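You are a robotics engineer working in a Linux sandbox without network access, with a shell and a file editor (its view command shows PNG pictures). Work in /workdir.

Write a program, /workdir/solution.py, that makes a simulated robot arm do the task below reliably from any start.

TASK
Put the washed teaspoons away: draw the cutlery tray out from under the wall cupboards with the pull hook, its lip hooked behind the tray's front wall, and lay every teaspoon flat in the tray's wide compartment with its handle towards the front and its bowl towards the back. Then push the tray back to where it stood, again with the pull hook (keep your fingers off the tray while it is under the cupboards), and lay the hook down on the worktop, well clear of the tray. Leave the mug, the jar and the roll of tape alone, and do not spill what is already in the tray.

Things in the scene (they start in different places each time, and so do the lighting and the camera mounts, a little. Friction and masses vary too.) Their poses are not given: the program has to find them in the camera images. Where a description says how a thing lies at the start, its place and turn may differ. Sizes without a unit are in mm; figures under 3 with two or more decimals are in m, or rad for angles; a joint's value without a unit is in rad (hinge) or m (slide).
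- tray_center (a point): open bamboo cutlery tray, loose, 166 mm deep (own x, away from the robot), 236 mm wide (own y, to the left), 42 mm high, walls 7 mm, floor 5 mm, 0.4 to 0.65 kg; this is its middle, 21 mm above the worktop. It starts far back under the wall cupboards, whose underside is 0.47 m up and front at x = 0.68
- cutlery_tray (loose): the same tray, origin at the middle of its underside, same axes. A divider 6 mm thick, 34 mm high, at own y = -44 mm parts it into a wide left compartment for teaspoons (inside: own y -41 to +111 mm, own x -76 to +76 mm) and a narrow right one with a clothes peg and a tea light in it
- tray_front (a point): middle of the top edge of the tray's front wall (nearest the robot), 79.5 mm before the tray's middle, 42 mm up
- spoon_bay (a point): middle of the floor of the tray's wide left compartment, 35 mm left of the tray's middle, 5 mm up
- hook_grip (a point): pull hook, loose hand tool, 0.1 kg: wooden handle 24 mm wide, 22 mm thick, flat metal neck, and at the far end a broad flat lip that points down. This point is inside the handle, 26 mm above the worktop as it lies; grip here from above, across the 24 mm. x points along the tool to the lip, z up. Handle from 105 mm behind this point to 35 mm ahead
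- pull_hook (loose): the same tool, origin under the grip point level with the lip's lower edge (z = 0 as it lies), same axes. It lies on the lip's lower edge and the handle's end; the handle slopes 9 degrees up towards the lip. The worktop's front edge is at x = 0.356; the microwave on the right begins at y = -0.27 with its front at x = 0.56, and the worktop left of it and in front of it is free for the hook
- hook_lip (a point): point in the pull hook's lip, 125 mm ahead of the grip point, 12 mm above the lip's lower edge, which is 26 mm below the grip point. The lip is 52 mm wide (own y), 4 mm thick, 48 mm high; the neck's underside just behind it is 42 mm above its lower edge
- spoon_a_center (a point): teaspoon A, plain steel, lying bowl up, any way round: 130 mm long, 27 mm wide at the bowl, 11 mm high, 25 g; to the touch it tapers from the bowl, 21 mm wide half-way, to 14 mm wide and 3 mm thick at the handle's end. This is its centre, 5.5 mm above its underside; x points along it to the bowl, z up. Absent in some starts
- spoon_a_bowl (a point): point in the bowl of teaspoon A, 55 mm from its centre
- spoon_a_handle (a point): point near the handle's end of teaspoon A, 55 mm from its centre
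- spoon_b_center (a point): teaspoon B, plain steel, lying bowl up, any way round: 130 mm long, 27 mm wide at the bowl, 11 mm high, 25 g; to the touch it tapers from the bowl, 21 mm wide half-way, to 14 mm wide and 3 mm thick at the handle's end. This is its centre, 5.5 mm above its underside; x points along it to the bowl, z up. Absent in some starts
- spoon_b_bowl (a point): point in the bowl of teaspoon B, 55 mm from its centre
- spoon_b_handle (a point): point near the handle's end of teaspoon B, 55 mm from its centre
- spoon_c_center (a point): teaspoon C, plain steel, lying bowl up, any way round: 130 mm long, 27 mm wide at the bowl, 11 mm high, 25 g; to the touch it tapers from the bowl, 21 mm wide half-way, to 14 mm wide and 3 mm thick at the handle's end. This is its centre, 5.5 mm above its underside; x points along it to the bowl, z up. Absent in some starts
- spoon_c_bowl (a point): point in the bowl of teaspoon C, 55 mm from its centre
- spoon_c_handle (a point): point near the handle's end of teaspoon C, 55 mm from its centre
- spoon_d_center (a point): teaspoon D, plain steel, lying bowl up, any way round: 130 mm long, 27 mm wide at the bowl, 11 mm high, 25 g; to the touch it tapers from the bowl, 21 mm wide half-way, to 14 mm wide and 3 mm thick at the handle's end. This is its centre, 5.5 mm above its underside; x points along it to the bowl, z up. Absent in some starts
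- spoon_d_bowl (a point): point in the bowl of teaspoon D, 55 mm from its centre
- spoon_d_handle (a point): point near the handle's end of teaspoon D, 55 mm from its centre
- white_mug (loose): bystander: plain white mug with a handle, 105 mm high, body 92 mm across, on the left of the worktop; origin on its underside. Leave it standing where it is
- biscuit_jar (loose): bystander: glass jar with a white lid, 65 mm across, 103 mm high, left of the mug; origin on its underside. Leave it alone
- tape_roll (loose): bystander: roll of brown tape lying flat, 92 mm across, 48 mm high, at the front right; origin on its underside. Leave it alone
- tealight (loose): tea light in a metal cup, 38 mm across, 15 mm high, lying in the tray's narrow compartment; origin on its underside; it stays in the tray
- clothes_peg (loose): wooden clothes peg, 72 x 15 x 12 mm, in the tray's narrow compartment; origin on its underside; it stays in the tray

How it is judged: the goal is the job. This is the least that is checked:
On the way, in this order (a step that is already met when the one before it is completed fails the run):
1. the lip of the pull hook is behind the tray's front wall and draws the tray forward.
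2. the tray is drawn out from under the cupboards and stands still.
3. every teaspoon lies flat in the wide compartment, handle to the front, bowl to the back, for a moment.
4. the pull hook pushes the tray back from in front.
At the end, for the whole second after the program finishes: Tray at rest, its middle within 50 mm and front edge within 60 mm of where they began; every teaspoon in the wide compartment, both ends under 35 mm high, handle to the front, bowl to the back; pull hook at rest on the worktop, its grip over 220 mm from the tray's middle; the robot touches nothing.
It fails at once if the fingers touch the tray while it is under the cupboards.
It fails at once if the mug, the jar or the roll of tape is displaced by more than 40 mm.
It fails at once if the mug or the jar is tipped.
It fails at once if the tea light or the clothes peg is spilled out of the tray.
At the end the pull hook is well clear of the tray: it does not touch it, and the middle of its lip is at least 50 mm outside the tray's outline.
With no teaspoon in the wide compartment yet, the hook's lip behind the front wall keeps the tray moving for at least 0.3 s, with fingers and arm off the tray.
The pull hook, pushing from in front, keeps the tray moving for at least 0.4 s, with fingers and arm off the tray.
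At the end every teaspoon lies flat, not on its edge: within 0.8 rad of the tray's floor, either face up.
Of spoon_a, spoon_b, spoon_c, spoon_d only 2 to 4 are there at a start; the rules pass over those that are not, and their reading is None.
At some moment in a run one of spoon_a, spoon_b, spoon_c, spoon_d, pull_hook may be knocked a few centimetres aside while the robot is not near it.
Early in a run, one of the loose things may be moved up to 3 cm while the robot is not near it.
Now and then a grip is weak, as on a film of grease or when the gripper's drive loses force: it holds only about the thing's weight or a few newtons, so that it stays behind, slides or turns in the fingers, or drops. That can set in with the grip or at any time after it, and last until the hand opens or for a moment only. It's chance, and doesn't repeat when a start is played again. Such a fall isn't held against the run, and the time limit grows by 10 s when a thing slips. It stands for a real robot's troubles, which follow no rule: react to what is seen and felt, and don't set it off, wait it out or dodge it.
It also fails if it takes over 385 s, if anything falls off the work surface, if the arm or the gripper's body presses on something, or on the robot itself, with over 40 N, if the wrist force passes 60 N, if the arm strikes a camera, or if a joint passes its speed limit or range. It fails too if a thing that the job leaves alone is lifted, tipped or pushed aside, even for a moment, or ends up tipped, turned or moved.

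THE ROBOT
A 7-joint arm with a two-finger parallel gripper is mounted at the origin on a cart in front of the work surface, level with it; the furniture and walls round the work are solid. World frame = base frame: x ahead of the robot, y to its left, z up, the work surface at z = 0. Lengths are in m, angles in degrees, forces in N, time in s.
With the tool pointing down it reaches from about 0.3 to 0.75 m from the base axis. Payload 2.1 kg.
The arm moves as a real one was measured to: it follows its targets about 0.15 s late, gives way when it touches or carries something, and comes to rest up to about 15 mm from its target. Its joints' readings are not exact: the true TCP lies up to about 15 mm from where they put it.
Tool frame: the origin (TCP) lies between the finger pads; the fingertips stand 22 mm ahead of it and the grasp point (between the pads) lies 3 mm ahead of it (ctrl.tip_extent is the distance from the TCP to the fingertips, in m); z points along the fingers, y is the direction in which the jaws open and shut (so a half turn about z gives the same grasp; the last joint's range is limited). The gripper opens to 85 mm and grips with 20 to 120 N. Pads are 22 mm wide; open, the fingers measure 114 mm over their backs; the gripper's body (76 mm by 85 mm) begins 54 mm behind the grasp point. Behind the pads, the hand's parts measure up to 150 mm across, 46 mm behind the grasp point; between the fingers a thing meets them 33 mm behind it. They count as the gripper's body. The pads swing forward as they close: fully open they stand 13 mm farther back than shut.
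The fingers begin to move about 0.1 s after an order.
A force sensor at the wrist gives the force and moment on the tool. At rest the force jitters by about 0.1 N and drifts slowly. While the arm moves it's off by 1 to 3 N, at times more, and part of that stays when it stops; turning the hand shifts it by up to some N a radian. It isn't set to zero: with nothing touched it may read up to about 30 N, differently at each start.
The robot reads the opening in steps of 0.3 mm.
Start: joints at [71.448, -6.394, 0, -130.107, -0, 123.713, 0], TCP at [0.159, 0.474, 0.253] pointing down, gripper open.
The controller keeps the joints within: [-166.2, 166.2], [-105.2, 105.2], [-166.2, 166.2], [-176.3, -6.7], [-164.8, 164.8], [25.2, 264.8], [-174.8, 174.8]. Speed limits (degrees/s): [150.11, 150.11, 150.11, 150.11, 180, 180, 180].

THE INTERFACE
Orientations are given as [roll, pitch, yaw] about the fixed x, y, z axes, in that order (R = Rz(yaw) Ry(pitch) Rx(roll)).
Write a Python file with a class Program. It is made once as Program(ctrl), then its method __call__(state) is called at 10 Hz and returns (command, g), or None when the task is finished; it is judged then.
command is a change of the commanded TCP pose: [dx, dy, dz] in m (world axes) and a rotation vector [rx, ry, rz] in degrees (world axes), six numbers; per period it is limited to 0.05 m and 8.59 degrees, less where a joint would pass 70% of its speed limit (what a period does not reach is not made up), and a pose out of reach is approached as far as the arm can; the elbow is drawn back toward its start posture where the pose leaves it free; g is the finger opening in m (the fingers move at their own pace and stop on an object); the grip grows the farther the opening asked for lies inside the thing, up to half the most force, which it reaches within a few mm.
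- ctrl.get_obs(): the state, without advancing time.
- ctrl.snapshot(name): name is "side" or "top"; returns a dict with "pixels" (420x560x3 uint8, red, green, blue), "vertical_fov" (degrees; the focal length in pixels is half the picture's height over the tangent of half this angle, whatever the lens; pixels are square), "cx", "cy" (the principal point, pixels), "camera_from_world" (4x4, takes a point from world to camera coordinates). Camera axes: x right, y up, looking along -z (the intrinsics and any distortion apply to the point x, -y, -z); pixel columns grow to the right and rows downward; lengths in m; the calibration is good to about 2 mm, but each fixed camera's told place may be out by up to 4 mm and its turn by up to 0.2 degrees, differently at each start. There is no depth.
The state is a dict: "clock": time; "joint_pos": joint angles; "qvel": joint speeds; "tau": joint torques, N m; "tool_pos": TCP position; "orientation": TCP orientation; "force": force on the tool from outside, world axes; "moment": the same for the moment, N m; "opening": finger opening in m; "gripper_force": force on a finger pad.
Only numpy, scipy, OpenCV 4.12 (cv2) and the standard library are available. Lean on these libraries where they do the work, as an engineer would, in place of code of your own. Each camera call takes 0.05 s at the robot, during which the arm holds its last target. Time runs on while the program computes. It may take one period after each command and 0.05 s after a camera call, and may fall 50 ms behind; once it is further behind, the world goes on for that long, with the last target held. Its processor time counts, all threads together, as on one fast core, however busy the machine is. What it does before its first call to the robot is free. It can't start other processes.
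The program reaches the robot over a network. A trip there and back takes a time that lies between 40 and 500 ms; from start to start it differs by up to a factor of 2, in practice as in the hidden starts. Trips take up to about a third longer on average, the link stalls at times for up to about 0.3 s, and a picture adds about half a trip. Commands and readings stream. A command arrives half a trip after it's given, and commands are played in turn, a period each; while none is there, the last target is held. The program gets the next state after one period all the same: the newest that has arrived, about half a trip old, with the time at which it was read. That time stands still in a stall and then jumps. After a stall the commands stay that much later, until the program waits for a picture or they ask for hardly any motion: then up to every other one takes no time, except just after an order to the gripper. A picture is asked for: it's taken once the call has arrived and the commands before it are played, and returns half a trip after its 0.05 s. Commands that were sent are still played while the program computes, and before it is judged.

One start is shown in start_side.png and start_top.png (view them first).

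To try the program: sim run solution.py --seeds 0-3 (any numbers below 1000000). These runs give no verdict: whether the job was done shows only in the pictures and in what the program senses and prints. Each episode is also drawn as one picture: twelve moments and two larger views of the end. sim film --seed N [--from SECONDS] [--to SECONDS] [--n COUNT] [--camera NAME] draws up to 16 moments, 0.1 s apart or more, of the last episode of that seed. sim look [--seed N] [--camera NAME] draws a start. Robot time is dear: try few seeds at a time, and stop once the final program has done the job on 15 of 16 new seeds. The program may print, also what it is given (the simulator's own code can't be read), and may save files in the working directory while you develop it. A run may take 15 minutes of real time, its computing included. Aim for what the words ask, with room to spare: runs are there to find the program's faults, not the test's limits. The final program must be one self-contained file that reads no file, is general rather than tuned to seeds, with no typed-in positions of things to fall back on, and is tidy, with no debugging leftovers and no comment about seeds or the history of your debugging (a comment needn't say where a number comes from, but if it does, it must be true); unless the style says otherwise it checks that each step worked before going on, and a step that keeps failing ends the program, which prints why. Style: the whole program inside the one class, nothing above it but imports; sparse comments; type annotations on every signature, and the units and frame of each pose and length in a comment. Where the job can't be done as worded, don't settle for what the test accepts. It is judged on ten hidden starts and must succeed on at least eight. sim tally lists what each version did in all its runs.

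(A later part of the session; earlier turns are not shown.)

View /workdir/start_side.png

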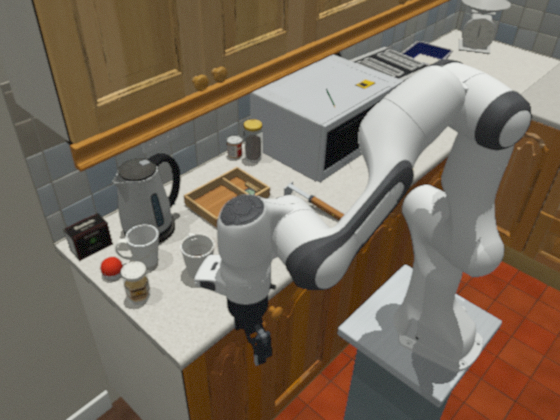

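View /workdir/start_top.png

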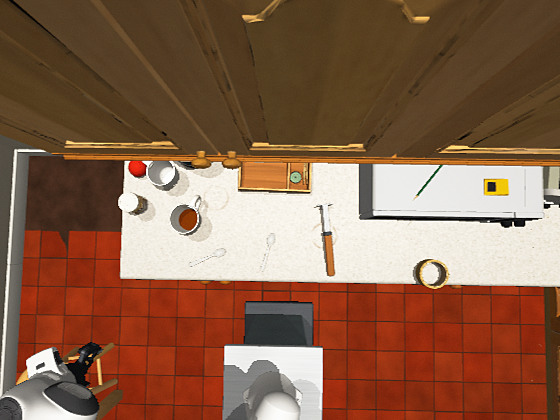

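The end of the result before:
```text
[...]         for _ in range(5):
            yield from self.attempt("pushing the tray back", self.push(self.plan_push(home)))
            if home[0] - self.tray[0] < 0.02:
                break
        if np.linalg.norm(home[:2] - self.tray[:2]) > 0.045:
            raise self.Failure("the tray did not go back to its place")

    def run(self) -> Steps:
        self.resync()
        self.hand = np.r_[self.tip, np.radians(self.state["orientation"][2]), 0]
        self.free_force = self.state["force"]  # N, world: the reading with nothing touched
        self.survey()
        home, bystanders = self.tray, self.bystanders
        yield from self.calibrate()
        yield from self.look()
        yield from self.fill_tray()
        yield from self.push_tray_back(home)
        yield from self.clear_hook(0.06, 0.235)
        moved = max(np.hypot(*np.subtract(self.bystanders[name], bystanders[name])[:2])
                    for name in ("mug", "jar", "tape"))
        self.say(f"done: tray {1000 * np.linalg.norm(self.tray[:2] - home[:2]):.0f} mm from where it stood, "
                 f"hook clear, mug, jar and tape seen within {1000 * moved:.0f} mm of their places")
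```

View /workdir/m.png

```bash
cd /workdir && sim tally --help; head -8 v4.txt; cat ends.py; sim film --help
```

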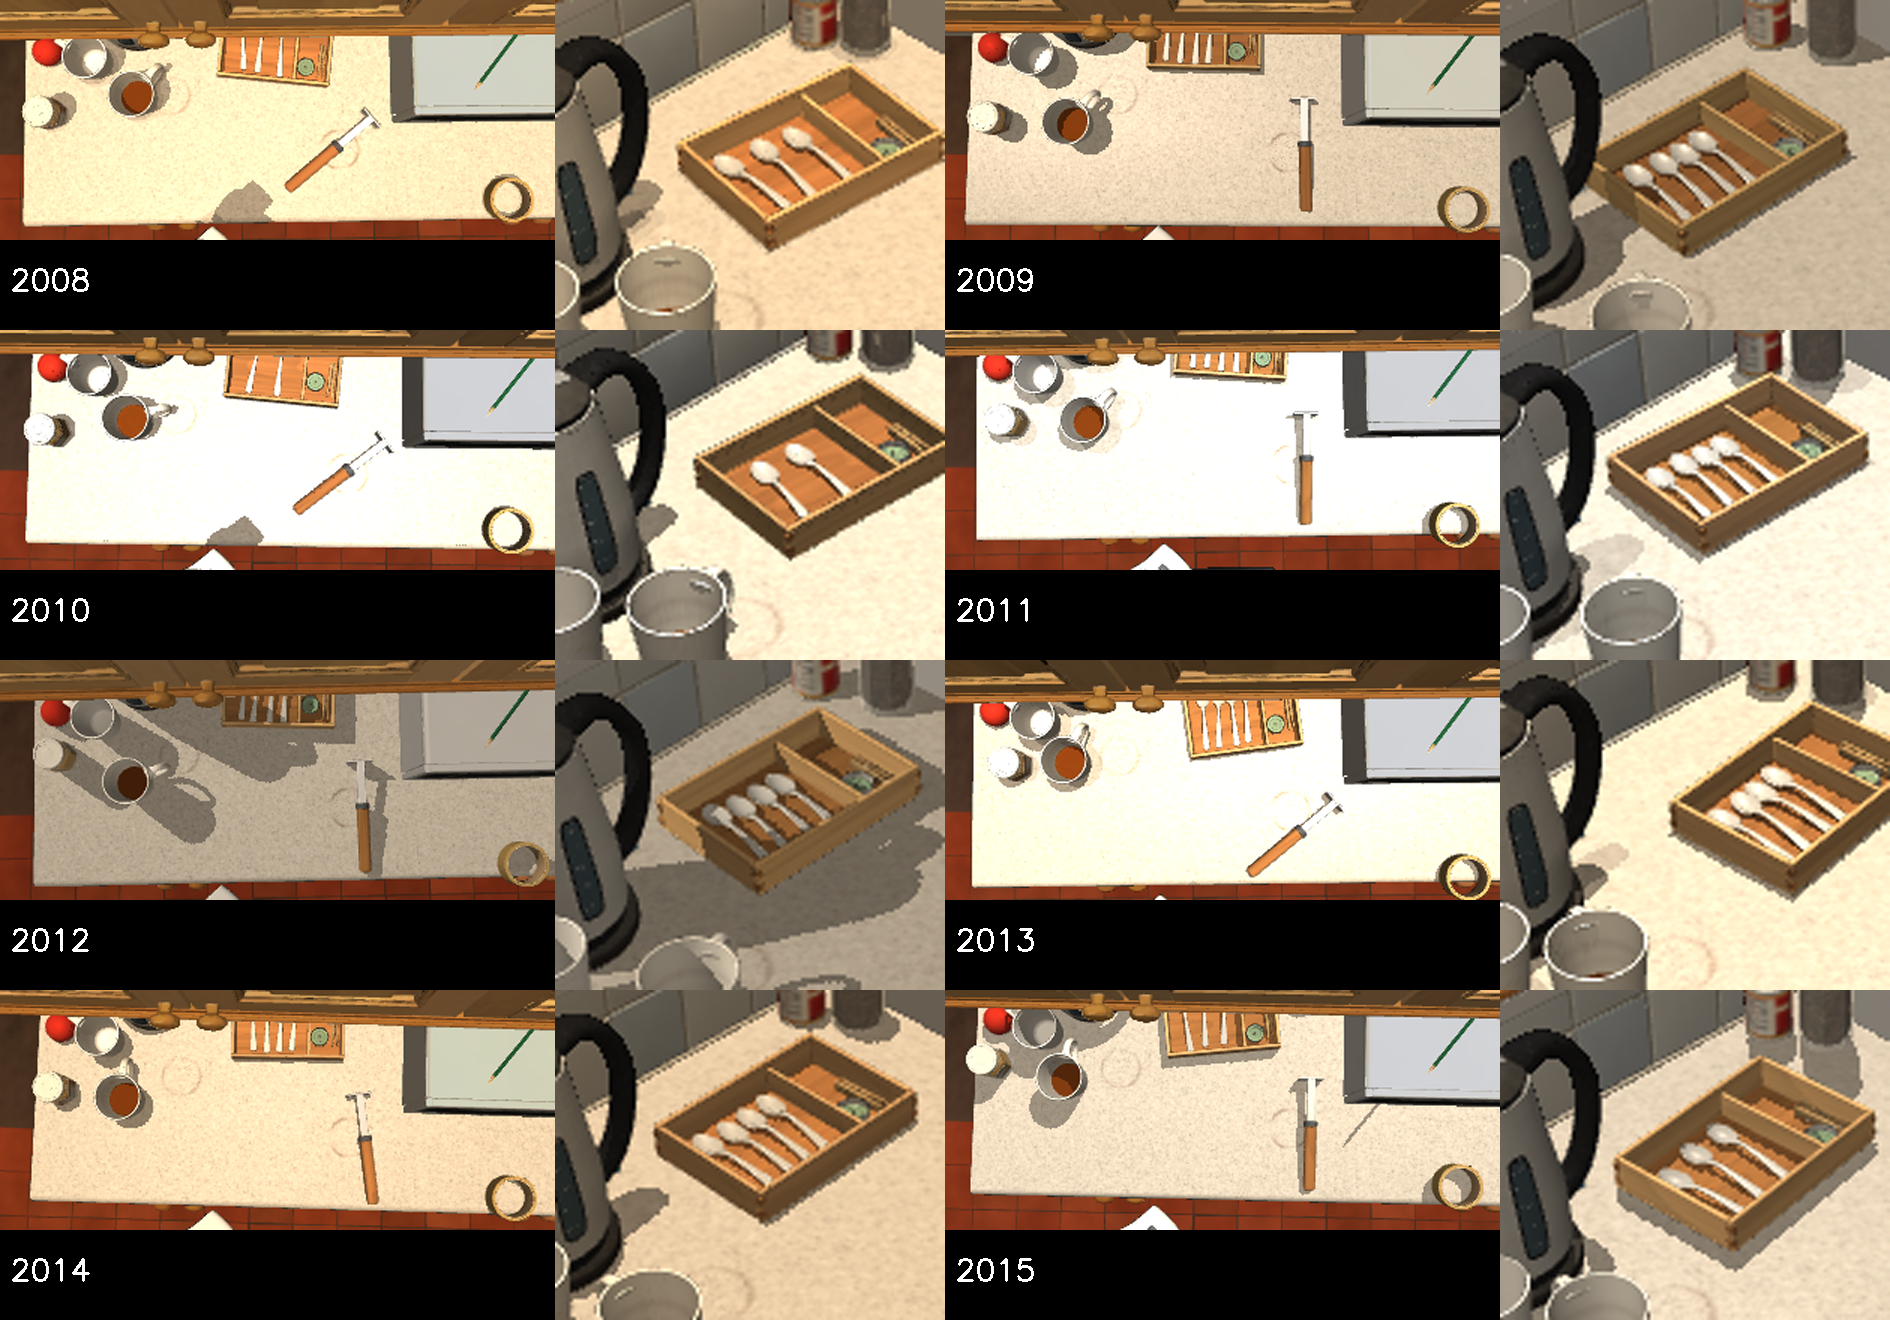

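```text
usage: sim tally [-h] [program]

positional arguments:
  program

options:
  -h, --help  show this help message and exit
seed 2008: ran (187.13 s, 9.47 s of it while the program computed)
  peaks (forces smoothed over 0.04 s; joint_speed as a share of its limit): {'wrist_N': 18.15, 'joint_speed': 0.5}
  printed:
     18.7 s  moving a teaspoon on the worktop
     40.4 s  drawing the tray out
     76.0 s  laying a teaspoon in the tray
    100.5 s  laying a teaspoon in the tray
    124.9 s  laying a teaspoon in the tray
import sys,re,cv2,numpy as np
c=[]
for s,f in re.findall(r'seed (\d+) drawn, picture: (\S+)',open(sys.argv[1]).read()):
    im=cv2.imread(f); a=cv2.resize(im[825:985,110:480],(555,240),interpolation=cv2.INTER_CUBIC); b=cv2.resize(im[840:950,775:905],(390,330),interpolation=cv2.INTER_CUBIC)
    a=np.vstack([a,np.zeros((90,555,3),np.uint8)]); cv2.putText(a,s,(10,290),0,1,(255,255,255),2); c.append(np.hstack([a,b]))
if len(c)%2:c.append(c[0]*0)
cv2.imwrite('m.png',np.vstack([np.hstack(c[i:i+2]) for i in range(0,len(c),2)]))
usage: sim film [-h] [--seed SEED] [--from START] [--to STOP] [--n N]
                [--camera CAMERA]

options:
  -h, --help       show this help message and exit
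  --seed SEED
  --from START
  --to STOP
  --n N
  --camera CAMERA
```

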